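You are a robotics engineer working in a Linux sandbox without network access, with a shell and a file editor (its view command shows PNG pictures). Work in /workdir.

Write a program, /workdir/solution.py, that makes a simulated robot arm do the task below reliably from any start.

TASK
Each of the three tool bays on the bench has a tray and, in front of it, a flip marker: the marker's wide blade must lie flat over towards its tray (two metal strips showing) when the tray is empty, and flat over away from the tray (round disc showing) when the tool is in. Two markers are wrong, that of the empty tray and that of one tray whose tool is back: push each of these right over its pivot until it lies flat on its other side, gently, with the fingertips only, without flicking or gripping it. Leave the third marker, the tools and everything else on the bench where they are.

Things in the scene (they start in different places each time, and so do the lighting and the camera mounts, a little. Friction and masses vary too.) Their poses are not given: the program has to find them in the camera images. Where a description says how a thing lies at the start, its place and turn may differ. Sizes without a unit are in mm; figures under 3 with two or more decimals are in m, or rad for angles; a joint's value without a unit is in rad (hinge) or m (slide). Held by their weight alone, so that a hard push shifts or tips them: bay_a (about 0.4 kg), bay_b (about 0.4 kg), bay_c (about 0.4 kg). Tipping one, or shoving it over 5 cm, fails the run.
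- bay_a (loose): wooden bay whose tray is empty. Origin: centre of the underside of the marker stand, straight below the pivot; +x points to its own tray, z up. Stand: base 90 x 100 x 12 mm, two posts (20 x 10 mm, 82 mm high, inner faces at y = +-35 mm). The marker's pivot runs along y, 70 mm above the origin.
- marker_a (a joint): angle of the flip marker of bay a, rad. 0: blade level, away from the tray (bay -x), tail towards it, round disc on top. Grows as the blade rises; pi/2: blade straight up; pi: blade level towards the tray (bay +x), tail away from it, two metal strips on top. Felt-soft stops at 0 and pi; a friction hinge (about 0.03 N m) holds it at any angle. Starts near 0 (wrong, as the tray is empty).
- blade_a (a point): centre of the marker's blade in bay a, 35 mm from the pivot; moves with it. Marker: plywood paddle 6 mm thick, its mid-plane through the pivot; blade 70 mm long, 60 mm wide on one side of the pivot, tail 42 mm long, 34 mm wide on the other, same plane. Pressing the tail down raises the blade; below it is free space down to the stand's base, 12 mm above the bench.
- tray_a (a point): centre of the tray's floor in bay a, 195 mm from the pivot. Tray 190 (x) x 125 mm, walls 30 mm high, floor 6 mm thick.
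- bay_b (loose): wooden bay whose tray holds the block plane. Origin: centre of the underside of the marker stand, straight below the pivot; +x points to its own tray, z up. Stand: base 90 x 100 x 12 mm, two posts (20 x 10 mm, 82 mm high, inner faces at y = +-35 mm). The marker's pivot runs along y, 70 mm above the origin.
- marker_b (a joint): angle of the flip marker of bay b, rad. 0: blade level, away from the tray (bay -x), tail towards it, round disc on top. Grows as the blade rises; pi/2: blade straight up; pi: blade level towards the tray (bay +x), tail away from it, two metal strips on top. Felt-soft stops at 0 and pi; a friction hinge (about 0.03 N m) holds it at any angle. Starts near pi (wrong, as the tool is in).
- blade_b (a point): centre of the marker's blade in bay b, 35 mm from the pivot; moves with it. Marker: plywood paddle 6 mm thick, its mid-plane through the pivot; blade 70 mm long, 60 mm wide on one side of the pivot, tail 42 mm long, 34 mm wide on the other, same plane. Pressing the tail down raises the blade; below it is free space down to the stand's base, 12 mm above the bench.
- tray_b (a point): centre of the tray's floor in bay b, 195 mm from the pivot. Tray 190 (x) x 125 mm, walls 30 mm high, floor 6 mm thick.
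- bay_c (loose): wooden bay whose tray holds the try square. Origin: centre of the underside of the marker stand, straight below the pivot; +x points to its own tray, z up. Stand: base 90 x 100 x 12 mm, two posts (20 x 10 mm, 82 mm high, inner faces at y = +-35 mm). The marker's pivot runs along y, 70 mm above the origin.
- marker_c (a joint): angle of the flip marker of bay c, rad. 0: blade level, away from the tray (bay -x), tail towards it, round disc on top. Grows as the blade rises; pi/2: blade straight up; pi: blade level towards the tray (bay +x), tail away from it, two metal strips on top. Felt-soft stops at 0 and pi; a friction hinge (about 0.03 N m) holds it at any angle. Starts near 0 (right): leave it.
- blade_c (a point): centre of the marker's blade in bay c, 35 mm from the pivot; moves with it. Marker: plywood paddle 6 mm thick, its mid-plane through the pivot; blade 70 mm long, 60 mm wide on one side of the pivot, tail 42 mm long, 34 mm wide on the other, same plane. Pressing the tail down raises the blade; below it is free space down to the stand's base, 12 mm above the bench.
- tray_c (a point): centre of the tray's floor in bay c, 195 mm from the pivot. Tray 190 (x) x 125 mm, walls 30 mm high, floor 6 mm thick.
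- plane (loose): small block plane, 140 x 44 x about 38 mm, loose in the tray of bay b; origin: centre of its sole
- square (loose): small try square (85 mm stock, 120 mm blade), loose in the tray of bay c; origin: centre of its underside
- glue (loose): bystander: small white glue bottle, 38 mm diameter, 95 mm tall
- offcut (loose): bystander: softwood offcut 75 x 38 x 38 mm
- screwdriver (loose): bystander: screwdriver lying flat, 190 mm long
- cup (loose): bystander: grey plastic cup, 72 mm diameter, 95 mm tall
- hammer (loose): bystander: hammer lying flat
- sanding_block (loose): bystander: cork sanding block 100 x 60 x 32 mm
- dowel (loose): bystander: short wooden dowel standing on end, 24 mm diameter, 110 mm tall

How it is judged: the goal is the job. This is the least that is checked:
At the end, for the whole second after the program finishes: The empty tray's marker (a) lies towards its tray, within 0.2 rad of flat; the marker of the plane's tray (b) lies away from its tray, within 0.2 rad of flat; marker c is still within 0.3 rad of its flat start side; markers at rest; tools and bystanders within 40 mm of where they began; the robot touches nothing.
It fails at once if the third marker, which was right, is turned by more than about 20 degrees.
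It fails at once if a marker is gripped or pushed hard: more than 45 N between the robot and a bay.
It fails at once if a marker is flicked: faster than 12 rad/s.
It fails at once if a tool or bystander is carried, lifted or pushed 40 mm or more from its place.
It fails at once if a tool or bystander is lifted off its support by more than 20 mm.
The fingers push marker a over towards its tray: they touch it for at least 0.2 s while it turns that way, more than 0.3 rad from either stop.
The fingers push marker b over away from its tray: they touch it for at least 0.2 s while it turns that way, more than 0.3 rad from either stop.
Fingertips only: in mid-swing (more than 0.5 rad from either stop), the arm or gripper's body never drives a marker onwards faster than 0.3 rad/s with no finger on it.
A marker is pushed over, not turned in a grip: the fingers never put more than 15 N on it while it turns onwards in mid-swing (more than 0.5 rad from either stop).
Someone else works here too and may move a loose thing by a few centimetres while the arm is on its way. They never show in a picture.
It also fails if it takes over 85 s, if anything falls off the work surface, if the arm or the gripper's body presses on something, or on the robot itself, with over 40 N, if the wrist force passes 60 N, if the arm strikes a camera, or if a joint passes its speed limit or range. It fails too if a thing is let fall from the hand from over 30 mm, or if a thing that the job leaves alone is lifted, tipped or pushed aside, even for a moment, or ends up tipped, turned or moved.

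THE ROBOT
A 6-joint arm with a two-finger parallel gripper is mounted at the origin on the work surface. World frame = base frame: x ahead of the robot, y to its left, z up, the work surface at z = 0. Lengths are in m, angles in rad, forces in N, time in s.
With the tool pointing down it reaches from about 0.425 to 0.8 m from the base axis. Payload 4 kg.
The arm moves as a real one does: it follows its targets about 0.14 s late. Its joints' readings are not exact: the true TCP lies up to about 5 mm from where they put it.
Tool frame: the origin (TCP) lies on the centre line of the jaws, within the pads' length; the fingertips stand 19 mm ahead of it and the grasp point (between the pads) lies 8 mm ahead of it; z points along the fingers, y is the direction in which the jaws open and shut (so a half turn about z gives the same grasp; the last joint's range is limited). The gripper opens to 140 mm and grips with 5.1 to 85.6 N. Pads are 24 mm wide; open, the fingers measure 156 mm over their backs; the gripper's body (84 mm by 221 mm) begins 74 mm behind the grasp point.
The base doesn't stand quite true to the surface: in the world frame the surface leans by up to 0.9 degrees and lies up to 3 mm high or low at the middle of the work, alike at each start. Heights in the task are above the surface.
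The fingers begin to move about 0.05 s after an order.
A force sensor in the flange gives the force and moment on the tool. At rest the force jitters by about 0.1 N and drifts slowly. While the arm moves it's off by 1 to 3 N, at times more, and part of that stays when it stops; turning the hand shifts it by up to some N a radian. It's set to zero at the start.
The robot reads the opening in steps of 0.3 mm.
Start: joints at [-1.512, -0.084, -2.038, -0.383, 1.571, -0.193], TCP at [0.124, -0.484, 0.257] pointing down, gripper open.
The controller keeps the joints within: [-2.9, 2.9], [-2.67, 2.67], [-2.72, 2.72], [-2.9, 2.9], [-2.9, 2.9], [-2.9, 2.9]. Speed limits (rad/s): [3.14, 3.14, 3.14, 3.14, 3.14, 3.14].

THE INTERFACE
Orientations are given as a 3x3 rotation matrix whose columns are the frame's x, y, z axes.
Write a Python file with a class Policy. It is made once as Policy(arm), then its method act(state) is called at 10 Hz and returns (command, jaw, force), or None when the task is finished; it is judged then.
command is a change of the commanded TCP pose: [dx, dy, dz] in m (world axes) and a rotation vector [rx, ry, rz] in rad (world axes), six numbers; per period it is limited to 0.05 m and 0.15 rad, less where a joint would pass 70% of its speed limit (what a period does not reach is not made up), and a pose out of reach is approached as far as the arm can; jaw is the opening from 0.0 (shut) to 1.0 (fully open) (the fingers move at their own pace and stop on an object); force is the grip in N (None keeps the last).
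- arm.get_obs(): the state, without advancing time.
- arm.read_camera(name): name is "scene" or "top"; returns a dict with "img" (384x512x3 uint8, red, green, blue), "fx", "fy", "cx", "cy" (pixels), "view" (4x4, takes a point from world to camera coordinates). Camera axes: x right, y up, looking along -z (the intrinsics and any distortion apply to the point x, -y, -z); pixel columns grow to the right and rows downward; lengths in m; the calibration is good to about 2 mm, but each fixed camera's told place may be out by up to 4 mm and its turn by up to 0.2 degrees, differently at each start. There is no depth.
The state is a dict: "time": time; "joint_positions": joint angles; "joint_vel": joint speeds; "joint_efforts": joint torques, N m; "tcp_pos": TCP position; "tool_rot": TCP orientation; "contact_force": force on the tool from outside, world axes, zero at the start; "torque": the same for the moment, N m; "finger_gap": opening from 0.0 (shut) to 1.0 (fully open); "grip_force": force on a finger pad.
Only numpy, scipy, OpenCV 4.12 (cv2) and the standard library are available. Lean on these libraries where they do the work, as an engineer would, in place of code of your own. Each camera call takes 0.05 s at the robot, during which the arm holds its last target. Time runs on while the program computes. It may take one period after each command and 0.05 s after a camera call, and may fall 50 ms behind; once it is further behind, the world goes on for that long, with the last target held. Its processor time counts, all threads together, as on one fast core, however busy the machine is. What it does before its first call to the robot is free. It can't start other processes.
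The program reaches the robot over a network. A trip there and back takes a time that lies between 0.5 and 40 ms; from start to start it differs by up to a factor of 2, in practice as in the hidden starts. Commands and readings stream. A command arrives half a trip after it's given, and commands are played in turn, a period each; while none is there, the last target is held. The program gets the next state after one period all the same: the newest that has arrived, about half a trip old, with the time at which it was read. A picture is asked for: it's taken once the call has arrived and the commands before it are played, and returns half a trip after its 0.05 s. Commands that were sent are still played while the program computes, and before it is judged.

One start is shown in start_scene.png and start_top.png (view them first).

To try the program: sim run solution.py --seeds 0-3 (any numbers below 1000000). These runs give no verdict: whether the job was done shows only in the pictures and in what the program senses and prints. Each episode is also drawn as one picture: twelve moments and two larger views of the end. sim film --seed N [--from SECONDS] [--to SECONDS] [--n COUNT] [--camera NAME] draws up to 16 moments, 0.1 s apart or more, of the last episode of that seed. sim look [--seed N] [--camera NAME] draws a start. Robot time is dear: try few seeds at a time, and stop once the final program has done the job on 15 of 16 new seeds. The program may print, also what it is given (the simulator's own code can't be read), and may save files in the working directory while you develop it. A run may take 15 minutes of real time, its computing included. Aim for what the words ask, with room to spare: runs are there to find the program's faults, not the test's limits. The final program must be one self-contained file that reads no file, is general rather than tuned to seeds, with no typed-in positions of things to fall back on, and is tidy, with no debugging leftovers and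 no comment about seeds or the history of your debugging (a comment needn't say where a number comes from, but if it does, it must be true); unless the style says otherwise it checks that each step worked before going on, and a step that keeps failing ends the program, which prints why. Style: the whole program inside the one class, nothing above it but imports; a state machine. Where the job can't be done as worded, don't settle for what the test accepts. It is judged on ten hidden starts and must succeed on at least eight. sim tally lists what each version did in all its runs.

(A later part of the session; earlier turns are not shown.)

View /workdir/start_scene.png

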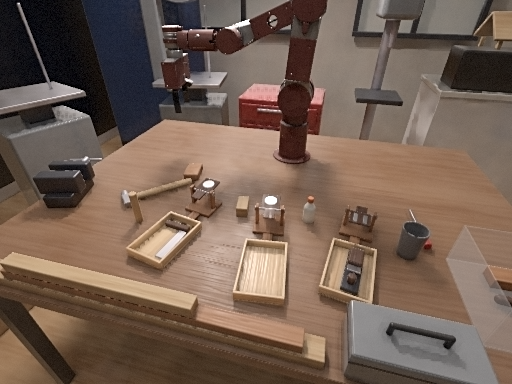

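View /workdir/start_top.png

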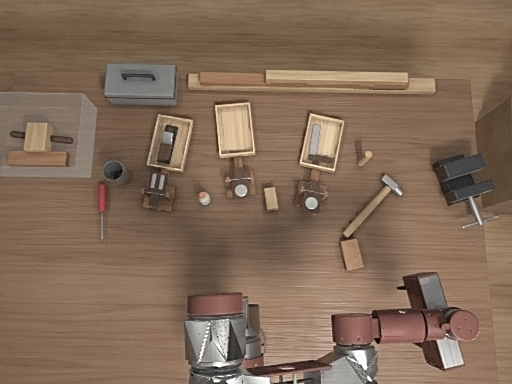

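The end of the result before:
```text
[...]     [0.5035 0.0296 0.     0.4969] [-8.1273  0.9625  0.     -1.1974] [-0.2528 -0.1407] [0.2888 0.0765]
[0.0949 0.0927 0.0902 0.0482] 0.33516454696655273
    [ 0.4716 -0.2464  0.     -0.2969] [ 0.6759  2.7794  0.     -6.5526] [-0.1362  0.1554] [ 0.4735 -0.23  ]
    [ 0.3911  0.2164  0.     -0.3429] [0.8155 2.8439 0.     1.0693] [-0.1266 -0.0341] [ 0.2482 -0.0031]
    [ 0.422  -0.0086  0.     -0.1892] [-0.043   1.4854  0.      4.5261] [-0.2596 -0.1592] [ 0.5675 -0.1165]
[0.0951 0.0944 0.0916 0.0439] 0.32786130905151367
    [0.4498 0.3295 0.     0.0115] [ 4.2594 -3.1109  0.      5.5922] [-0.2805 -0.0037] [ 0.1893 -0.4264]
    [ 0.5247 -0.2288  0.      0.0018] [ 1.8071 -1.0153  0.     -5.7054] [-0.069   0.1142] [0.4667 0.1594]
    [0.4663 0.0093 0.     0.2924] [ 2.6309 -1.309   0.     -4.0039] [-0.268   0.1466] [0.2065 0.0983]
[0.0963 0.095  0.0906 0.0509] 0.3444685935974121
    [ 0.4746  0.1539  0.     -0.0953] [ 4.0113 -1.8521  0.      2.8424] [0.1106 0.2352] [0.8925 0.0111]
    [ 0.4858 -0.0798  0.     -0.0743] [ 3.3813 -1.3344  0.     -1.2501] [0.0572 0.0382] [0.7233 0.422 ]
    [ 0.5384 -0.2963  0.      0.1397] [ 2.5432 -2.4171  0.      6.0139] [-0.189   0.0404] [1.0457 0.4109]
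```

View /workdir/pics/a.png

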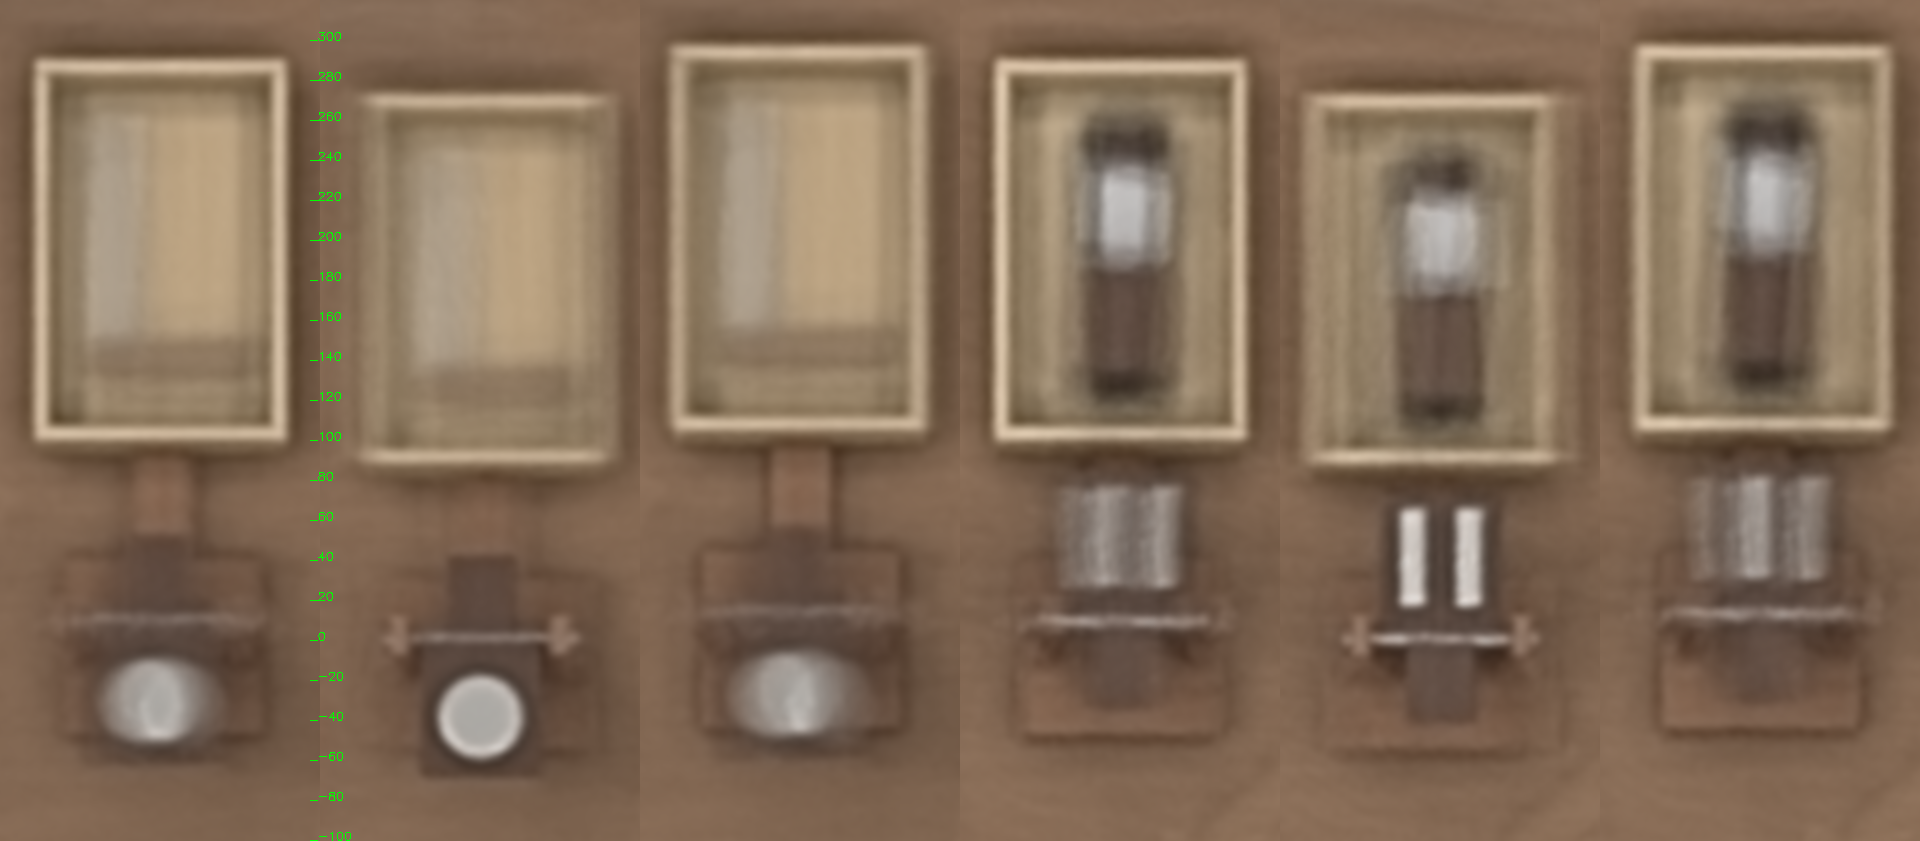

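```bash
cd /workdir; cat > solution.py <<'E'
from collections import deque

import cv2
import numpy as np
from scipy.ndimage import map_coordinates
from scipy.optimize import minimize
from scipy.spatial.transform import Rotation


class Policy:
    """Turns the wrong flip markers over with the tips of the shut fingers."""

    # The bay, in its own frame (m).
    PIVOT_Z = 0.070
    BLADE, BLADE_HALF_WIDTH = 0.070, 0.030
    TAIL, TAIL_HALF_WIDTH = 0.042, 0.017
    HALF_THICKNESS = 0.003
    TRAY_X, RIM_Z = 0.195, 0.030
    RIM_HALF = (0.092, 0.0595)
    EMBLEM_AT, DISC_RADIUS = 0.039, 0.021
    STRIP_Y, STRIP_HALF = 0.014, (0.024, 0.006)

    # The hand (m).
    TIP_AHEAD = 0.019
    TIP_HALF_WIDTH = 0.012

    # The strokes. Heights are those of the fingertips above the pivot.
    HOVER, POISE = 0.105, 0.028
    PRESS_RADIUS, SWEEP_RADIUS = 0.030, 0.053
    RAISED = np.radians(62)
    RAISED_ENOUGH = np.radians(55)
    FLAT = 0.15
    TRAVEL_SPEED, NEAR_SPEED, PUSH_SPEED, SEAT_SPEED = 0.30, 0.10, 0.04, 0.012
    SEAT_FORCE, JAM_FORCE = 3.0, 8.0
    PERIOD = 0.1

    def __init__(self, arm):
        self.arm = arm
        self.state = "survey"
        self.path = deque()
        self.obs = None
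        self.pos = self.rot = None
        self.rest_force = np.zeros(3)
        self.force_limit = None
        self.touched = False
        self.bays = []
        self.bay = None

    # ------------------------------------------------------------ state machine

    def act(self, state):
        self.obs = state
        if self.path and self.force_limit is not None and self.force() > self.force_limit:
            self.touched = True
            self.path.clear()
        while not self.path:
            if self.state == "done":
                return None
            self.state = getattr(self, "on_" + self.state)()
        pos, rot = self.path.popleft()
        command = np.r_[pos - self.pos, (rot * self.rot.inv()).as_rotvec()]
        self.pos, self.rot = pos, rot
        return command, 0.0, 10.0

    def on_survey(self):
        self.sync()
        top, scene = self.picture("top"), self.picture("scene")
        for pose in self.find_trays(top, np.array([0.65, 0.0]), (0.36, 0.60), 0.0, 1.05, 3):
            in_top = self.fit_rim(top, pose[0])
            in_scene = self.fit_rim(scene, self.find_trays(scene, self.place(in_top, [self.TRAY_X, 0, 0])[:2], (0.02, 0.02), in_top[2], 0.0, 1)[0][0])
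            pose = (in_top + in_scene) / 2
            x = self.sample(top["grey"], self.project(top, self.place(in_top, np.array([[.04, .014, .073], [.04, -.014, .073], [-.039, .014, .073], [-.039, -.014, .073]]))))
            g = np.stack(np.meshgrid(np.linspace(.12, .27, 20), np.linspace(-.04, .04, 20), [.01]), -1).reshape(-1, 3)
            self.bays.append(dict(pose=pose, scene=in_scene, top=in_top, strips=x[:2].mean() > x[2:].mean(),
                                  clutter=self.sample(top["grey"], self.project(top, self.place(in_top, g))).std()))
        print(self.bays)
        empty = min(self.bays, key=lambda b: b["clutter"])
        self.todo = sorted([b for b in self.bays if b is empty or b["strips"]], key=lambda b: b["pose"][1])
        for b in self.bays:
            b["way"] = 1 if b is empty else -1
        return "next"

    def on_next(self):
        if not self.todo:
            return "done"
        self.bay = self.todo.pop(0)
        self.travel(self.tcp_at(0.03, self.HOVER), self.hand_turn())
        self.wait(0.6)
        return "look"

    def track(self):
        scene = self.picture("scene")
        old = self.bay["scene"]
        new = self.fit_rim(scene, self.find_trays(scene, self.place(old, [self.TRAY_X, 0, 0])[:2], (0.07, 0.07), old[2], 0.35, 1)[0][0])
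        print(self.obs["time"], self.state, "shift", np.round((new - old) * 1000, 1))
        self.bay["pose"] = self.bay["pose"] + new - old
        self.bay["scene"] = new

    def on_look(self):
        self.track()
        self.sync()
        self.stroke([(self.PRESS_RADIUS + self.TIP_HALF_WIDTH, self.POISE)], self.NEAR_SPEED, self.JAM_FORCE)
        self.wait(0.3)
        return "press"

    def on_press(self):
        self.track()
        turn = np.linspace(0, self.RAISED, 12)
        u = self.PRESS_RADIUS * np.cos(turn) + self.HALF_THICKNESS * np.sin(turn) + self.TIP_HALF_WIDTH
        h = -self.PRESS_RADIUS * np.sin(turn) + self.HALF_THICKNESS * np.cos(turn)
        self.stroke([(u[0], self.POISE), *zip(u, h)], 0.03, self.JAM_FORCE)
        self.wait(0.2)
        return "lift"

    def on_lift(self):
        u, h = self.tip()
        self.stroke([(u + 0.010, h + 0.006), (u + 0.010, self.HOVER), (0, self.HOVER)], self.NEAR_SPEED)
        self.wait(0.3)
        return "sweep"

    def on_sweep(self):
        self.track()
        u = -self.BLADE * np.cos(np.radians(50)) - 0.015 - self.TIP_HALF_WIDTH
        self.stroke([(u, self.HOVER), (u, 0.032)], self.NEAR_SPEED, self.JAM_FORCE)
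        turn = np.radians(np.linspace(40, 162, 25))
        u = -self.SWEEP_RADIUS * np.cos(turn) - self.HALF_THICKNESS * np.sin(turn) - self.TIP_HALF_WIDTH
        h = self.SWEEP_RADIUS * np.sin(turn) - self.HALF_THICKNESS * np.cos(turn)
        self.stroke(zip(u, h), self.PUSH_SPEED, self.JAM_FORCE)
        return "seat"

    def on_seat(self):
        self.stroke([(self.tip()[0], -0.010)], self.SEAT_SPEED, self.SEAT_FORCE)
        return "leave"

    def on_leave(self):
        print("seat", self.touched, self.tip())
        self.stroke([(self.tip()[0], self.HOVER)], self.NEAR_SPEED)
        self.wait(0.3)
        return "check"

    def on_check(self):
        self.track()
        return "next"

    # ------------------------------------------------------------------- motion

    def sync(self):
        self.pos = np.array(self.obs["tcp_pos"])
        self.rot = Rotation.from_matrix(self.obs["tool_rot"])
        self.rest_force = np.array(self.obs["contact_force"])

    def force(self):
        return np.linalg.norm(self.obs["contact_force"] - self.rest_force)

    def tcp_at(self, u, h):
        return self.place(self.bay["pose"], [self.bay["way"] * u, 0.0, self.PIVOT_Z + h + self.TIP_AHEAD])

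    def tip(self):
        x, y, yaw = self.bay["pose"]
        along = (self.pos[0] - x) * np.cos(yaw) + (self.pos[1] - y) * np.sin(yaw)
        return self.bay["way"] * along, self.pos[2] - self.TIP_AHEAD - self.PIVOT_Z

    def hand_turn(self):
        return Rotation.from_euler("xz", [np.pi, self.bay["pose"][2]])

    def travel(self, goal, rot):
        ends = np.array([[np.hypot(p[0], p[1]), np.arctan2(p[1], p[0]), p[2]] for p in (self.pos, goal)])
        radius, bearing, z = np.linspace(*ends, 20).T
        self.follow(np.c_[radius * np.cos(bearing), radius * np.sin(bearing), z], rot, self.TRAVEL_SPEED, None)

    def stroke(self, points, speed, force_limit=None):
        self.follow([self.tcp_at(u, h) for u, h in points], self.hand_turn(), speed, force_limit)

    def follow(self, points, rot, speed, force_limit):
        start, start_rot = self.path[-1] if self.path else (self.pos, self.rot)
        points = np.vstack([start, points])
        along = np.r_[0, np.cumsum(np.linalg.norm(np.diff(points, axis=0), axis=1))]
        turn = (rot * start_rot.inv()).as_rotvec()
        duration = max(along[-1] / speed, np.linalg.norm(turn) / 0.8)
        ramp = 5 if speed > self.NEAR_SPEED else 3
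        pace = np.convolve(np.ones(int(duration / self.PERIOD) + 1), np.ones(ramp))
        for share in np.cumsum(pace) / pace.sum():
            pos = np.array([np.interp(share * along[-1], along, axis) for axis in points.T])
            self.path.append((pos, Rotation.from_rotvec(share * turn) * start_rot))
        self.force_limit, self.touched = force_limit, False

    def wait(self, seconds):
        last = self.path[-1] if self.path else (self.pos, self.rot)
        self.path.extend([last] * round(seconds / self.PERIOD))

    # ------------------------------------------------------------------- vision

    def picture(self, name):
        view = dict(self.arm.read_camera(name))
        log = np.log(view["img"].astype(np.float32) + 10)
        green = np.ascontiguousarray(log[..., 1])
        view["log"] = log
        view["grey"] = log[..., 2] - log[..., 0]
        view["ridge"] = 0.12 * np.tanh((cv2.GaussianBlur(green, (0, 0), 0.7) - cv2.GaussianBlur(green, (0, 0), 1.8)) / 0.12)
        return view

    @staticmethod
    def place(pose, points):
        c, s = np.cos(pose[2]), np.sin(pose[2])
        return np.asarray(points) @ np.array([[c, s, 0], [-s, c, 0], [0, 0, 1]]) + [pose[0], pose[1], 0]

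    @staticmethod
    def project(view, points):
        x, y, z = np.moveaxis(points @ view["view"][:3, :3].T + view["view"][:3, 3], -1, 0)
        return np.stack([view["cx"] - view["fx"] * x / z, view["cy"] + view["fy"] * y / z], -1)

    @staticmethod
    def sample(image, pixels):
        return map_coordinates(image, [pixels[..., 1], pixels[..., 0]], order=1, mode="nearest")

    def rim(self):
        t = np.linspace(-0.95, 0.95, 30)
        one = np.ones_like(t)
        xy = np.vstack([np.c_[t, one], np.c_[t, -one], np.c_[one, t], np.c_[-one, t]]) * self.RIM_HALF
        return np.c_[xy, np.full(len(xy), self.RIM_Z)]

    def find_trays(self, view, centre, reach, yaw, yaw_reach, count):
        cell, half = 0.003, 40
        axes = [c + cell * np.arange(-int(r / cell) - half, int(r / cell) + half + 1) for c, r in zip(centre, reach)]
        x, y = np.meshgrid(*axes, indexing="ij")
        pixels = self.project(view, np.stack([x, y, np.full_like(x, self.RIM_Z)], -1))
        plan = cv2.remap(view["ridge"], pixels.astype(np.float32), None, cv2.INTER_LINEAR)
        yaws = yaw + 0.05 * np.arange(-round(yaw_reach / 0.05), round(yaw_reach / 0.05) + 1)
        rim, scores = self.rim(), []
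        for turn in yaws:
            cells = np.round(self.place([0, 0, turn], rim)[:, :2] / cell).astype(int) + half
            template = np.zeros((2 * half + 1, 2 * half + 1), np.float32)
            np.add.at(template, tuple(cells.T), 1 / len(rim))
            scores.append(cv2.matchTemplate(plan, template, cv2.TM_CCORR))
        best, best_yaw = np.max(scores, 0), yaws[np.argmax(scores, 0)]
        x, y = x[half:-half, half:-half], y[half:-half, half:-half]
        found = []
        for _ in range(count):
            i = np.unravel_index(best.argmax(), best.shape)
            pivot = self.place([x[i], y[i], best_yaw[i]], [-self.TRAY_X, 0, 0])
            found.append((np.r_[pivot[:2], best_yaw[i]], best[i]))
            best[np.hypot(x - x[i], y - y[i]) < 0.12] = -1
        return found

    def fit_rim(self, view, pose):
        rim = self.rim() + [self.TRAY_X, 0, 0]
        scale = np.array([0.002, 0.002, 0.01])
        fit = minimize(lambda d: -self.sample(view["ridge"], self.project(view, self.place(pose + d * scale, rim))).mean(),
                       np.zeros(3), method="Nelder-Mead",
                       options=dict(initial_simplex=np.vstack([np.zeros(3), np.eye(3)]), xatol=0.05))
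        return pose + fit.x * scale
E
cat > logger.txt <<'E'

import pickle, time, os
_P = Policy
class _Arm:
    def __init__(s, arm, pol): s.arm=arm; s.pol=pol
    def get_obs(s): return s.arm.get_obs()
    def read_camera(s, n):
        d=s.arm.read_camera(n); p=s.pol
        p._pics.append(dict(name=n,cam=d,state=p.state,obs=p.obs,bay=None if p.bay is None else {k:v for k,v in p.bay.items()}))
        return d
class Policy(_P):
    def __init__(s, arm):
        s._pics=[]; s._log=[]
        super().__init__(_Arm(arm,s))
    def act(s, st):
        r=super().act(st)
        s._log.append((st,s.state,s.pos,s.rest_force,None if s.bay is None else (s.bay['pose'].copy(),s.bay['way'])))
        if r is None:
            n='r_%d_%d'%(int(time.time()*1000),os.getpid()); print(n)
            pickle.dump((s._log,s._pics),open('/workdir/data/%s.pkl'%n,'wb'))
        return r
E
cat solution.py logger.txt > dev.py; sim run dev.py --seeds 0-1
```

```text
seed 0: ran (37.03 s, 0.13 s of it while the program computed)
  peaks (forces smoothed over 0.04 s; joint_speed as a share of its limit): {'wrist_N': 10.06, 'joint_speed': 0.24}
  printed:
    [{'pose': array([ 0.48283562,  0.27407133, -0.06747519]), 'scene': array([ 0.47795212,  0.27361549, -0.06747984]), 'top': array([ 0.48771912,  0.27452718, -0.06747055]), 'strips': np.True_, 'clutter': np.float32(0.15284768)}, {'pose': array([0.53220863, 0.01613901, 0.30117818]), 'scene': array([0.52712804, 0.0153395 , 0.29980777]), 'top': array([0.53728922, 0.01693852, 0.30254859]), 'strips': np.False_, 'clutter': np.float32(0.12289528)}, {'pose': array([ 0.54222367, -0.24671873,  0.42788593]), 'scene': array([ 0.53707973, -0.24851524,  0.4272096 ]), 'top': array([ 0.54736761, -0.24492222,  0.42856227]), 'strips': np.False_, 'clutter': np.float32(0.024056876)}]
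    3.4833 look shift [ 0.   0.2 -0.8]
    4.9583 press shift [ 0.  -0.1  0.1]
    9.7417 sweep shift [-2.3 -1.  -1.5]
    seat True (np.float64(0.03747894438051827), np.float64(0.002861670910333375))
    18.1167 check shift [-0.1 -0.3  0.6]
    21.1 look shift [-0.1 -0.1  0.5]
    22.475 press shift [-0.   0.  -0.1]
    27.2583 sweep shift [0. 0. 0.]
    seat True (np.float64(0.03747894438051831), np.float64(0.002861670910333375))
    35.6417 check shift [ 1.   0.4 -1.8]
    r_1799213963000_3922
seed 1: ran (35.73 s, 0.13 s of it while the program computed)
  peaks (forces smoothed over 0.04 s; joint_speed as a share of its limit): {'wrist_N': 10.63, 'joint_speed': 0.25}
  printed:
    [{'pose': array([ 0.53406689, -0.25425626,  0.20027685]), 'scene': array([ 0.53775947, -0.25894314,  0.20113908]), 'top': array([ 0.5303743 , -0.24956938,  0.19941461]), 'strips': np.True_, 'clutter': np.float32(0.101461366)}, {'pose': array([0.51774998, 0.26462105, 0.01284697]), 'scene': array([0.52195951, 0.26003888, 0.01321745]), 'top': array([0.51354044, 0.26920323, 0.01247649]), 'strips': np.False_, 'clutter': np.float32(0.12134399)}, {'pose': array([ 0.49943427,  0.01383716, -0.07677911]), 'scene': array([ 0.50324992,  0.00917779, -0.07468033]), 'top': array([ 0.49561863,  0.01849653, -0.0788779 ]), 'strips': np.False_, 'clutter': np.float32(0.04608645)}]
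    3.2667 look shift [0. 0. 0.]
    4.7333 press shift [0. 0. 0.]
    9.5 sweep shift [-0.1  0.2 -0.8]
    seat True (np.float64(0.03747894438051827), np.float64(0.0040309137203636825))
    17.775 check shift [ 0.6 -0.8  4.8]
    19.8417 look shift [ 0.2  0.1 -0.9]
    21.2083 press shift [ 0.1 -0.  -0.3]
    25.9833 sweep shift [-0.2  0.1  0.1]
    seat True (np.float64(0.0374789443805183), np.float64(0.002861670910333375))
    34.35 check shift [ 0.8 -0.1  0.1]
    r_1799213962514_3920
seed 0 drawn, picture: /workdir/pics/film_15_0.png
seed 1 drawn, picture: /workdir/pics/film_15_1.png
2 run
```

View /workdir/pics/film_15_0.png

```bash
cd /workdir; cat > v4.py <<'E'
import pickle,glob,cv2,sys,numpy as np
from solution import Policy as P
np.set_printoptions(precision=1,suppress=True,linewidth=200)
rows=[]
for f in sorted(glob.glob('data/r_*')):
    log,pics=pickle.load(open(f,'rb'))
    row=[]
    for p in pics:
        if p['bay'] is None: continue
        c=p['cam'];u=P.project(c,P.place(p['bay']['scene'],[0,0,.08])).astype(int)
        row.append(cv2.resize(c['img'][u[1]-40:u[1]+35,u[0]-35:u[0]+35,::-1],None,fx=6,fy=6,interpolation=2))
    rows+=[np.hstack(row[:4]),np.hstack(row[4:])]
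cv2.imwrite('pics/a.png',np.vstack(rows))
for st,s,pos,rf,b in log:
    if b is None or s in('look','press','check') or st['time']>18: continue
    pose,w=b;R=P.place([0,0,-pose[2]],[st['tcp_pos']-[pose[0],pose[1],.089],pos-[pose[0],pose[1],.089],(st['contact_force']-rf)/1000])*1000
    print('%.1f'%st['time'],s,*R)
E
python3 v4.py
```

View /workdir/pics/a.png

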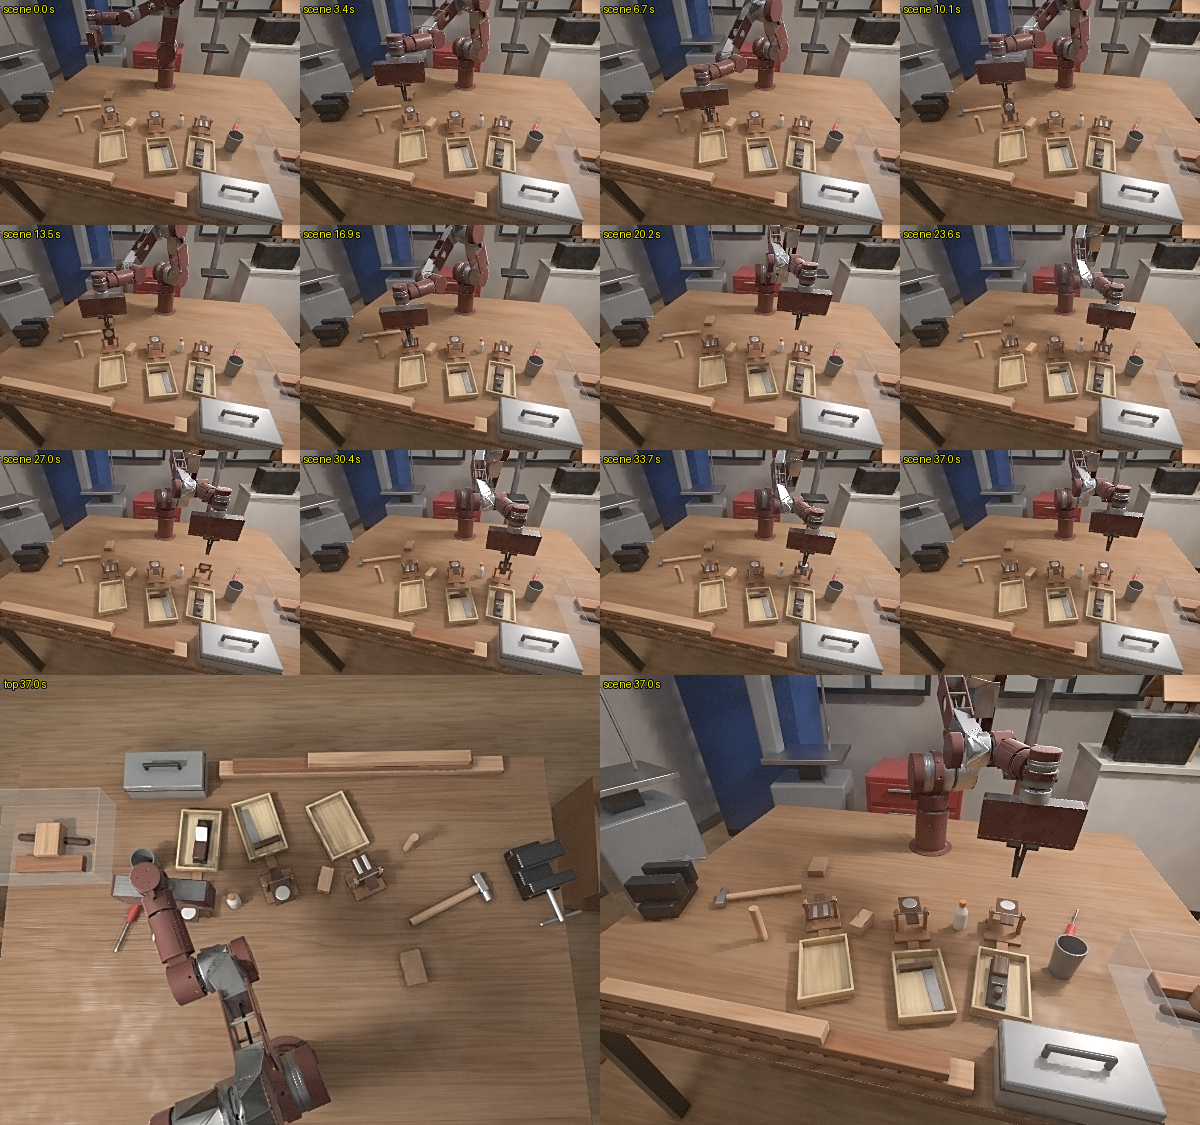

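```text
5.0 lift [42.4  0.  28.7] [42.   0.  27.1] [0.1 0.3 0.3]
5.1 lift [42.4  0.  28.6] [42.   0.  25.2] [-0.1  0.3  0.1]
5.2 lift [42.4  0.  28. ] [42.   0.  22.3] [-0.   0.1  0.5]
5.3 lift [42.4  0.  26.5] [42.   0.  19.4] [0.1 0.2 0.5]
5.4 lift [42.4  0.1 24. ] [42.   0.  16.5] [-0.1  0.1  0.8]
5.5 lift [42.3  0.3 20.9] [42.   0.  13.7] [ 0.2 -0.1  0.3]
5.6 lift [42.3  0.2 18. ] [42.   0.  10.8] [-0.1  0.3  0.3]
5.7 lift [42.3  0.2 15.2] [42.   0.   7.9] [ 0.5 -0.1  0.8]
5.8 lift [42.3  0.2 12.4] [42.  0.  5.] [ 0.5 -0.1  0.3]
5.9 lift [42.3  0.2  9.5] [42.  -0.   2.1] [ 0.4 -0.1  0.3]
6.0 lift [42.3  0.2  6.6] [42.1 -0.  -0.8] [0.3 0.1 0.5]
6.1 lift [42.3  0.2  3.8] [41.9 -0.  -3.6] [0.2 0.3 0.4]
6.2 lift [42.4 -0.   1.2] [41.4  0.  -6.5] [-0.8  1.1  2. ]
6.3 lift [42.3 -0.1 -1.7] [40.7 -0.  -9.3] [-0.6  0.6  2.2]
6.4 lift [42.2 -0.  -4.5] [ 39.7  -0.  -12. ] [-0.6  0.1  2.2]
6.5 lift [41.8  0.2 -7.2] [ 38.4  -0.  -14.5] [-0.4 -0.3  2.4]
6.6 lift [ 40.8   0.2 -10.1] [ 36.9   0.  -17. ] [ 0.1 -0.2  2.4]
6.7 lift [ 39.6   0.3 -12.9] [ 35.1   0.  -19.3] [0.2 0.2 2.2]
6.8 lift [ 38.2   0.3 -15.5] [ 33.2  -0.  -21.4] [0.4 0.1 2. ]
6.9 lift [ 36.6   0.3 -17.9] [ 31.1  -0.  -23.4] [0.6 0.3 2.2]
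7.0 lift [ 34.7   0.3 -20.1] [ 29.5   0.  -24.5] [0.7 0.1 2. ]
7.1 lift [ 32.7   0.3 -22.2] [ 28.7   0.  -25.1] [1.  0.4 2.3]
7.2 lift [ 31.1   0.3 -23.5] [ 28.7   0.  -25.1] [2.5 0.6 2.7]
7.3 lift [ 30.4   0.1 -23.8] [ 28.7   0.  -25.1] [2.4 0.  3.3]
7.4 sweep [ 29.6   0.1 -24.5] [ 31.5  -0.  -23.4] [ 1.9 -0.   2.7]
7.5 sweep [ 29.5   0.1 -24.6] [ 37.   -0.  -20.1] [2.6 0.2 3.1]
7.6 sweep [ 29.6   0.2 -24.7] [ 38.7  -0.  -11.4] [ 0.7 -0.3  1. ]
7.7 sweep [ 32.8   0.8 -23.6] [38.7 -0.  -1.7] [ 0.3  0.4 -0.4]
7.8 sweep [ 36.3   1.2 -17.9] [38.7 -0.   8. ] [ 0.7  0.3 -0.7]
7.9 sweep [38.3  0.4 -7.5] [38.7 -0.  17.7] [0.1 0.4 0.2]
8.0 sweep [38.8  0.   3.1] [38.7 -0.  27.4] [ 0.4  0.4 -0.2]
8.1 sweep [38.9  0.1 12.8] [38.7 -0.  37.1] [-0.2  0.3 -0. ]
8.2 sweep [38.9  0.1 22.4] [38.7 -0.  46.8] [0.1 0.1 0.1]
8.3 sweep [38.9  0.2 32.1] [38.7 -0.  56.5] [-0.2 -0.   0.6]
8.4 sweep [39.   0.2 41.7] [38.7 -0.  66.2] [-0.3  0.2 -0.1]
8.5 sweep [39.   0.2 51.4] [38.7 -0.  75.9] [ 0.4  0.3 -0.3]
8.6 sweep [39.   0.2 61. ] [38.7 -0.  85.6] [-0.2 -0.3 -0.2]
8.7 sweep [39.   0.2 70.7] [38.7 -0.  95.3] [ 0.5  0.  -0. ]
8.8 sweep [39.   0.2 80.4] [ 38.7  -0.  105. ] [ 0.   0.3 -0.3]
8.9 sweep [39.   0.2 90.1] [ 29.1  -0.  105. ] [-0.5  0.1 -0.3]
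9.0 sweep [39.1  0.2 99.8] [ 19.4  -0.  105. ] [ 0.4 -0.2  0.4]
9.1 sweep [ 35.3  -0.1 106.1] [  9.7  -0.  105. ] [1.9 0.1 1.7]
9.2 sweep [ 24.9   0.7 104.7] [  3.2   0.  105. ] [ 0.4  0.3 -0.4]
9.3 sweep [ 15.    0.8 104.3] [  0.   0. 105.] [ 0.8  0.2 -0.2]
9.4 sweep [  7.2   0.2 105.1] [  0.   0. 105.] [-0.2  0.5  0.8]
9.5 sweep [  2.3   0.1 105.2] [  0.   0. 105.] [ 0.1  0.  -0.3]
9.6 sweep [  0.7   0.1 105.1] [  0.   0. 105.] [ 0.3 -0.2  0.2]
9.7 seat [  3.1   0.2 105.1] [ -0.7  -0.  105. ] [0.  0.1 0.2]
9.9 seat [  3.    0.3 105. ] [ -7.3  -0.  105. ] [ 0.6 -0.1  0.3]
10.0 seat [  1.2   0.4 105. ] [-17.1  -0.  105. ] [ 0.5  0.3 -0. ]
10.1 seat [ -3.8   0.4 105. ] [-27.  -0. 105.] [ 1.7 -0.1 -0.1]
10.2 seat [-12.    0.2 105.1] [-36.8  -0.  105. ] [ 0.3  0.3 -0. ]
10.3 seat [-21.7   0.1 105.3] [-46.6  -0.  105. ] [ 0.2 -0.2  0.2]
10.4 seat [-31.5  -0.  105.4] [-56.5  -0.  105. ] [0.5 0.3 0.5]
10.5 seat [-41.3  -0.  105.4] [-66.3  -0.  105. ] [0.4 0.1 0.1]
10.6 seat [-51.1  -0.  105.4] [-72.   -0.  100.9] [ 0.5 -0.2  0.3]
10.7 seat [-60.8  -0.1 105.4] [-72.  -0.  91.] [-0.2  0.1  1.2]
10.8 seat [-67.9  -0.5 103.7] [-72.   -0.   81.2] [-0.8 -0.   1.1]
10.9 seat [-70.7  -0.7  97.4] [-72.   -0.   71.3] [ 0.4 -0.2  1. ]
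11.0 seat [-71.5   0.   86.9] [-72.   -0.   61.5] [ 0.1 -0.2  0.3]
11.1 seat [-71.5   0.2  76.8] [-72.   -0.   51.7] [-0.5 -0.1  0.2]
11.2 seat [-71.5   0.1  67.1] [-72.   -0.   41.8] [-0.3  0.8 -0.4]
11.3 seat [-71.5   0.1  57.3] [-72.   -0.   35.3] [-0.3 -0.1  0.4]
11.4 seat [-71.5   0.1  47.5] [-72.  -0.  32.] [ 0.  -0.6 -0.3]
11.5 seat [-71.7   0.4  38.9] [-70.7  -0.   32. ] [ 0.2  0.1 -0.3]
11.6 seat [-71.7   0.4  34. ] [-68.   -0.   31.9] [-0.1  0.2  0.1]
11.7 seat [-71.4   0.   32.4] [-64.1   0.   31.9] [-0.1 -0.2  0.5]
11.8 seat [-69.5   0.2  32.1] [-60.1  -0.   31.8] [-0.2  0.2 -0.1]
11.9 seat [-65.9  -0.4  32.7] [-56.2   0.   31.8] [ 0.5 -0.2  0.6]
12.0 seat [-61.9  -0.1  32.4] [-53.1   0.   33.5] [-0.3 -0.3 -0.3]
12.1 seat [-58.    0.1  32. ] [-50.5   0.   36.5] [ 0.3 -0.1  0.2]
12.2 seat [-54.6   0.4  32.6] [-47.7  -0.   39.3] [-0.1  0.3 -0.1]
12.3 seat [-51.7   0.4  34.5] [-44.6  -0.   41.9] [ 0.2  0.4 -0.2]
12.4 seat [-49.    0.5  37.1] [-41.4  -0.   44.2] [-0.5  0.7 -0.4]
12.5 seat [-45.9   0.2  40.3] [-38.   -0.   46.2] [ 0.3  0.4 -0.2]
12.6 seat [-42.8   0.2  42.8] [-34.5   0.   48. ] [-0.   0.3  0.2]
12.7 seat [-39.6   0.2  45. ] [-30.9   0.   49.6] [-0.2  0.2 -0.3]
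12.8 seat [-36.2   0.2  47.1] [-27.2   0.   50.8] [-0.4  0.2 -0.6]
12.9 seat [-32.5   0.1  49.3] [-23.3  -0.   51.8] [-0.7  0.  -0.3]
13.0 seat [-28.9   0.1  50.7] [-19.5   0.   52.5] [-0.4 -0.2 -0.1]
13.1 seat [-25.1   0.1  51.7] [-15.5   0.   52.9] [-0.8  0.7  0.7]
13.2 seat [-21.2   0.1  52.5] [-11.6   0.   53. ] [-0.8  0.2  0.8]
13.3 seat [-17.3   0.1  52.9] [-7.6 -0.  52.9] [-0.9 -0.2  0.7]
13.4 seat [-13.4   0.1  53. ] [-3.7 -0.  52.4] [-0.7  0.6  0.8]
13.5 seat [-9.5  0.2 52.9] [ 0.2  0.  51.7] [-0.8  0.9  1. ]
13.6 seat [-5.5  0.2 52.6] [ 4.   0.  50.6] [-0.8  0.2  0.5]
13.7 seat [-1.6  0.2 52.1] [ 7.7  0.  49.3] [-0.6  0.4  0.7]
13.8 seat [ 2.3  0.2 51.2] [11.3  0.  47.6] [-0.7 -0.   1. ]
13.9 seat [ 6.1  0.2 50. ] [14.8  0.  45.8] [-1.   0.1  1. ]
14.0 seat [ 9.6  0.4 48.3] [18.1 -0.  43.7] [-0.5  0.1  1.1]
14.1 seat [13.2  0.5 46.5] [21.3  0.  41.3] [-0.3  0.   1.4]
14.2 seat [16.7  0.4 44.6] [24.3 -0.  38.7] [-0.3  0.2  1.1]
14.3 seat [20.   0.4 42.4] [27.1 -0.  35.9] [-0.3  0.5  1.4]
14.4 seat [23.1  0.4 40. ] [29.6  0.  32.9] [0.1 0.3 1.3]
14.5 seat [26.   0.3 37.3] [31.9  0.  29.7] [-0.   0.6  1.3]
14.6 seat [28.7  0.3 34.4] [34.  -0.  26.3] [-0.   0.2  1.1]
14.7 seat [31.1  0.3 31.4] [35.9 -0.  22.8] [-0.   0.3  1.1]
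14.8 seat [33.3  0.3 28.1] [36.9  0.  20.4] [0.1 0.5 1.3]
14.9 seat [35.2  0.3 24.7] [37.5  0.  19.2] [ 0.4 -0.1  0.7]
15.0 leave [36.6  0.3 21.7] [37.5  0.  18.8] [0.1 0.2 0.7]
15.1 leave [37.3  0.3 19.9] [37.5  0.  18.1] [0.1 0.4 1. ]
15.2 leave [37.6  0.3 19.1] [37.5  0.  16.9] [-0.1  0.5  1. ]
15.3 leave [37.8  0.1 18.7] [37.5  0.  15.7] [-0.1  0.4  1.1]
15.4 leave [37.9 -0.1 18. ] [37.5  0.  14.6] [-0.4  0.5  1.1]
15.5 leave [38.1 -0.2 17. ] [37.5  0.  13.4] [-0.3  0.3  1. ]
15.6 leave [38.1 -0.3 15.8] [37.5  0.  12.2] [ 0.8 -0.3  1.3]
15.7 leave [37.9 -0.1 14.4] [37.5  0.  11. ] [ 1.  -0.   1.1]
15.8 leave [37.9 -0.  13.1] [37.5  0.   9.9] [0.6 0.1 1. ]
15.9 leave [37.8  0.1 11.9] [37.5  0.   8.7] [0.6 0.3 0.8]
16.0 leave [37.8  0.1 10.7] [37.5  0.   7.5] [0.5 0.3 1. ]
16.1 leave [37.8  0.1  9.5] [37.5  0.   6.4] [0.7 0.3 1. ]
16.2 leave [37.8  0.2  8.3] [37.5  0.   5.2] [0.6 0.1 1.1]
16.3 leave [37.8  0.2  7.1] [37.5 -0.   4. ] [0.5 0.3 1.1]
16.4 leave [37.8  0.2  5.9] [37.5 -0.   2.9] [ 0.3 -0.   1.3]
```

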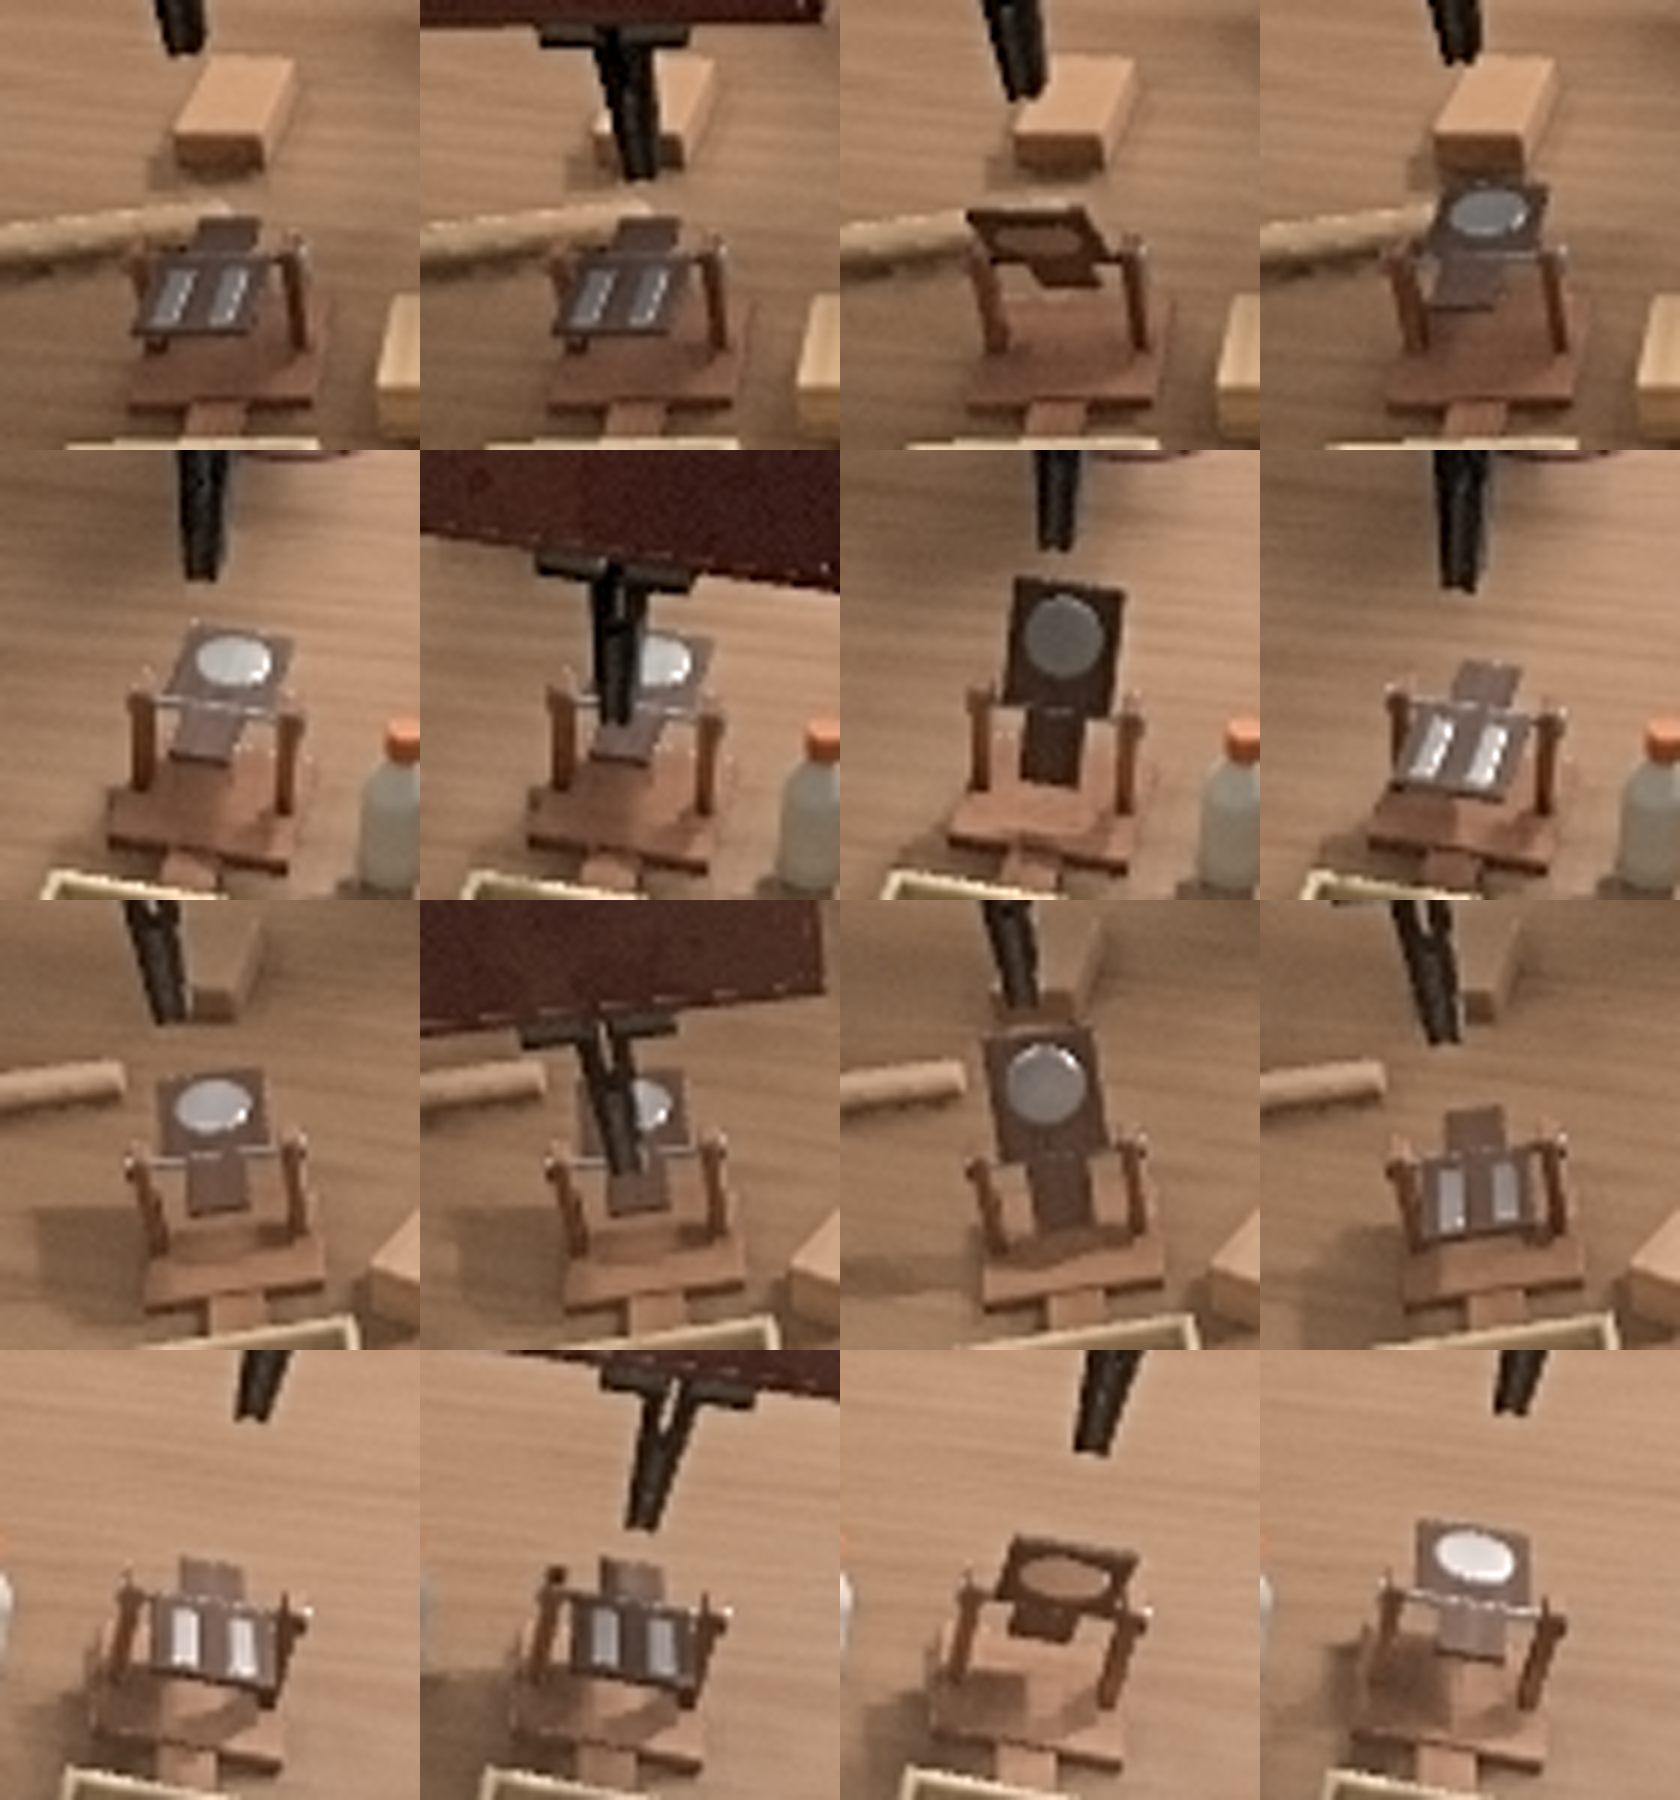

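```bash
cd /workdir; cat > kin.py <<'E'
import pickle,glob,numpy as np
from solution import Policy as P
np.set_printoptions(precision=4,suppress=True,linewidth=200)
S=[x[0] for f in glob.glob('data/r_*')+['data/explore.pkl'] for x in pickle.load(open(f,'rb'))[0]]
q=np.array([s['joint_positions'] for s in S]);p=np.array([s['tcp_pos'] for s in S])
r=p[:,0]*np.cos(q[:,0])+p[:,1]*np.sin(q[:,0]);l=-p[:,0]*np.sin(q[:,0])+p[:,1]*np.cos(q[:,0])
a2=q[:,1];a3=q[:,1]-q[:,2];a4=a3+q[:,3];z=0*a2
A=np.vstack([np.c_[np.sin(a2),np.sin(a3),np.sin(a4),np.cos(a4),z],np.c_[np.cos(a2),np.cos(a3),np.cos(a4),-np.sin(a4),z+1]])
x,res=np.linalg.lstsq(A,np.r_[r,p[:,2]],rcond=None)[:2];print(x,np.sqrt(res/len(A)),l.mean())
def q3(R,Z,t):
    a=np.pi/2+t # t>0: tool top leans outwards
    w=np.array([np.sqrt(R*R-l.mean()**2)-x[2]*np.sin(a)-x[3]*np.cos(a),Z-x[4]-x[2]*np.cos(a)+x[3]*np.sin(a)])
    return -np.arccos((w@w-x[0]**2-x[1]**2)/(2*x[0]*x[1]))
for Z in(.064,.09,.12,.19):
  for t in(-.12,0,.12): print(Z,t,np.array([q3(R,Z,t) for R in(.34,.36,.38,.4,.42,.45)]))
for f in sorted(glob.glob('data/r_*')):
  log,pics=pickle.load(open(f,'rb'));print(f)
  for st,s,pos,rf,b in log:
    if b is None or s not in('lift',) or st['tcp_pos'][2]>.088: continue
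    pose,w=b;R=P.place([0,0,-pose[2]],[st['tcp_pos']-[pose[0],pose[1],.089],(st['contact_force']-rf)/1000])*1000
    print('%.1f'%st['time'],w,*R.round(1))
E
python3 kin.py
```

```text
[0.3155 0.3128 0.2271 0.2415 0.3015] [0.] 0.0958545988642395
0.064 -0.12 [-2.8989 -2.835  -2.77   -2.7043 -2.6379 -2.5372]
0.064 0 [-2.8245 -2.7573 -2.69   -2.6223 -2.5543 -2.4511]
0.064 0.12 [-2.7152 -2.6487 -2.5815 -2.5137 -2.4452 -2.3408]
0.09 -0.12 [-2.9124 -2.8456 -2.7788 -2.7118 -2.6445 -2.5428]
0.09 0 [-2.8105 -2.7456 -2.6799 -2.6134 -2.5463 -2.4442]
0.09 0.12 [-2.689  -2.6256 -2.5608 -2.4949 -2.4279 -2.3254]
0.12 -0.12 [-2.8919 -2.8294 -2.7653 -2.7003 -2.6344 -2.5342]
0.12 0 [-2.7708 -2.7116 -2.6501 -2.5869 -2.5223 -2.4232]
0.12 0.12 [-2.6423 -2.5838 -2.5229 -2.4602 -2.3959 -2.2964]
0.19 -0.12 [-2.7445 -2.7018 -2.6535 -2.6009 -2.5451 -2.4565]
0.19 0 [-2.6154 -2.5711 -2.5223 -2.4699 -2.4143 -2.3261]
0.19 0.12 [-2.4858 -2.4388 -2.3881 -2.3341 -2.2774 -2.1874]
data/r_1799213962514_3920.pkl
6.1 -1 [-41.5   0.1  -2.1] [0.6 0.9 1.7]
6.2 -1 [-41.2  -0.1  -4.9] [0.7 1.  1.9]
6.3 -1 [-41.2  -0.1  -8.1] [ 0.7 -0.1  1.3]
6.4 -1 [-40.4  -0.1 -10.9] [0.3 0.1 2. ]
6.5 -1 [-39.2  -0.1 -13.5] [ 0.4 -0.6  1.4]
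6.6 -1 [-37.7  -0.  -16.1] [ 0.2 -0.3  1.1]
6.7 -1 [-36.1   0.  -18.4] [-0.9 -0.9  1.4]
6.8 -1 [-34.3   0.1 -20.7] [-0.7 -0.4  0.4]
6.9 -1 [-32.3   0.1 -22.8] [-0.8 -0.7  0.2]
7.0 -1 [-30.6   0.1 -24.3] [-0.8 -0.8  0.3]
7.1 -1 [-29.4   0.3 -25.1] [-1.2 -0.8 -0.1]
22.6 1 [42.   0.4 -2.3] [-0.8  1.   2.4]
22.7 1 [41.7  0.4 -5.1] [-0.6  0.5  2.4]
22.8 1 [41.1  0.4 -7.9] [-0.4  0.6  2.5]
22.9 1 [ 40.2   0.5 -10.6] [-0.2  0.9  2.3]
23.0 1 [ 39.1   0.5 -13.3] [-0.   0.6  2.4]
23.1 1 [ 37.7   0.4 -15.8] [0.1 1.3 2.1]
23.2 1 [ 36.    0.4 -18.2] [0.4 0.8 2. ]
23.3 1 [ 34.2   0.4 -20.4] [0.3 1.  2.3]
23.4 1 [ 32.1   0.4 -22.4] [0.7 0.7 2. ]
23.5 1 [ 30.2   0.4 -24. ] [0.6 0.7 1.8]
23.6 1 [ 29.7   0.3 -24.3] [1.9 1.2 2.1]
data/r_1799213963000_3922.pkl
6.3 1 [42.3 -0.1 -1.7] [-0.6  0.6  2.2]
6.4 1 [42.2 -0.  -4.5] [-0.6  0.1  2.2]
6.5 1 [41.8  0.2 -7.2] [-0.4 -0.3  2.4]
6.6 1 [ 40.8   0.2 -10.1] [ 0.1 -0.2  2.4]
6.7 1 [ 39.6   0.3 -12.9] [0.2 0.2 2.2]
6.8 1 [ 38.2   0.3 -15.5] [0.4 0.1 2. ]
6.9 1 [ 36.6   0.3 -17.9] [0.6 0.3 2.2]
7.0 1 [ 34.7   0.3 -20.1] [0.7 0.1 2. ]
7.1 1 [ 32.7   0.3 -22.2] [1.  0.4 2.3]
7.2 1 [ 31.1   0.3 -23.5] [2.5 0.6 2.7]
7.3 1 [ 30.4   0.1 -23.8] [2.4 0.  3.3]
23.9 -1 [-42.    0.2  -2.4] [-0.3 -0.5  1.2]
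24.0 -1 [-41.6   0.2  -5.2] [ 0.8 -0.3  1.2]
24.1 -1 [-41.5   0.4  -8.2] [ 0.4 -0.1  1. ]
24.2 -1 [-40.9   0.4 -11.2] [0.3 0.1 1.9]
24.3 -1 [-39.6   0.4 -13.8] [0.5 0.2 1.5]
24.4 -1 [-38.1   0.4 -16.3] [-0.2  0.2  1.7]
24.5 -1 [-36.5   0.3 -18.6] [-0.7  0.1  1.5]
24.6 -1 [-34.6   0.3 -20.9] [-0.6  0.8  1.7]
24.7 -1 [-32.6   0.2 -22.9] [-0.7  0.9  1.5]
24.8 -1 [-30.9   0.1 -24.5] [-1.2  0.6  1. ]
24.9 -1 [-29.7   0.1 -25.4] [-0.5  0.6  1.1]
```

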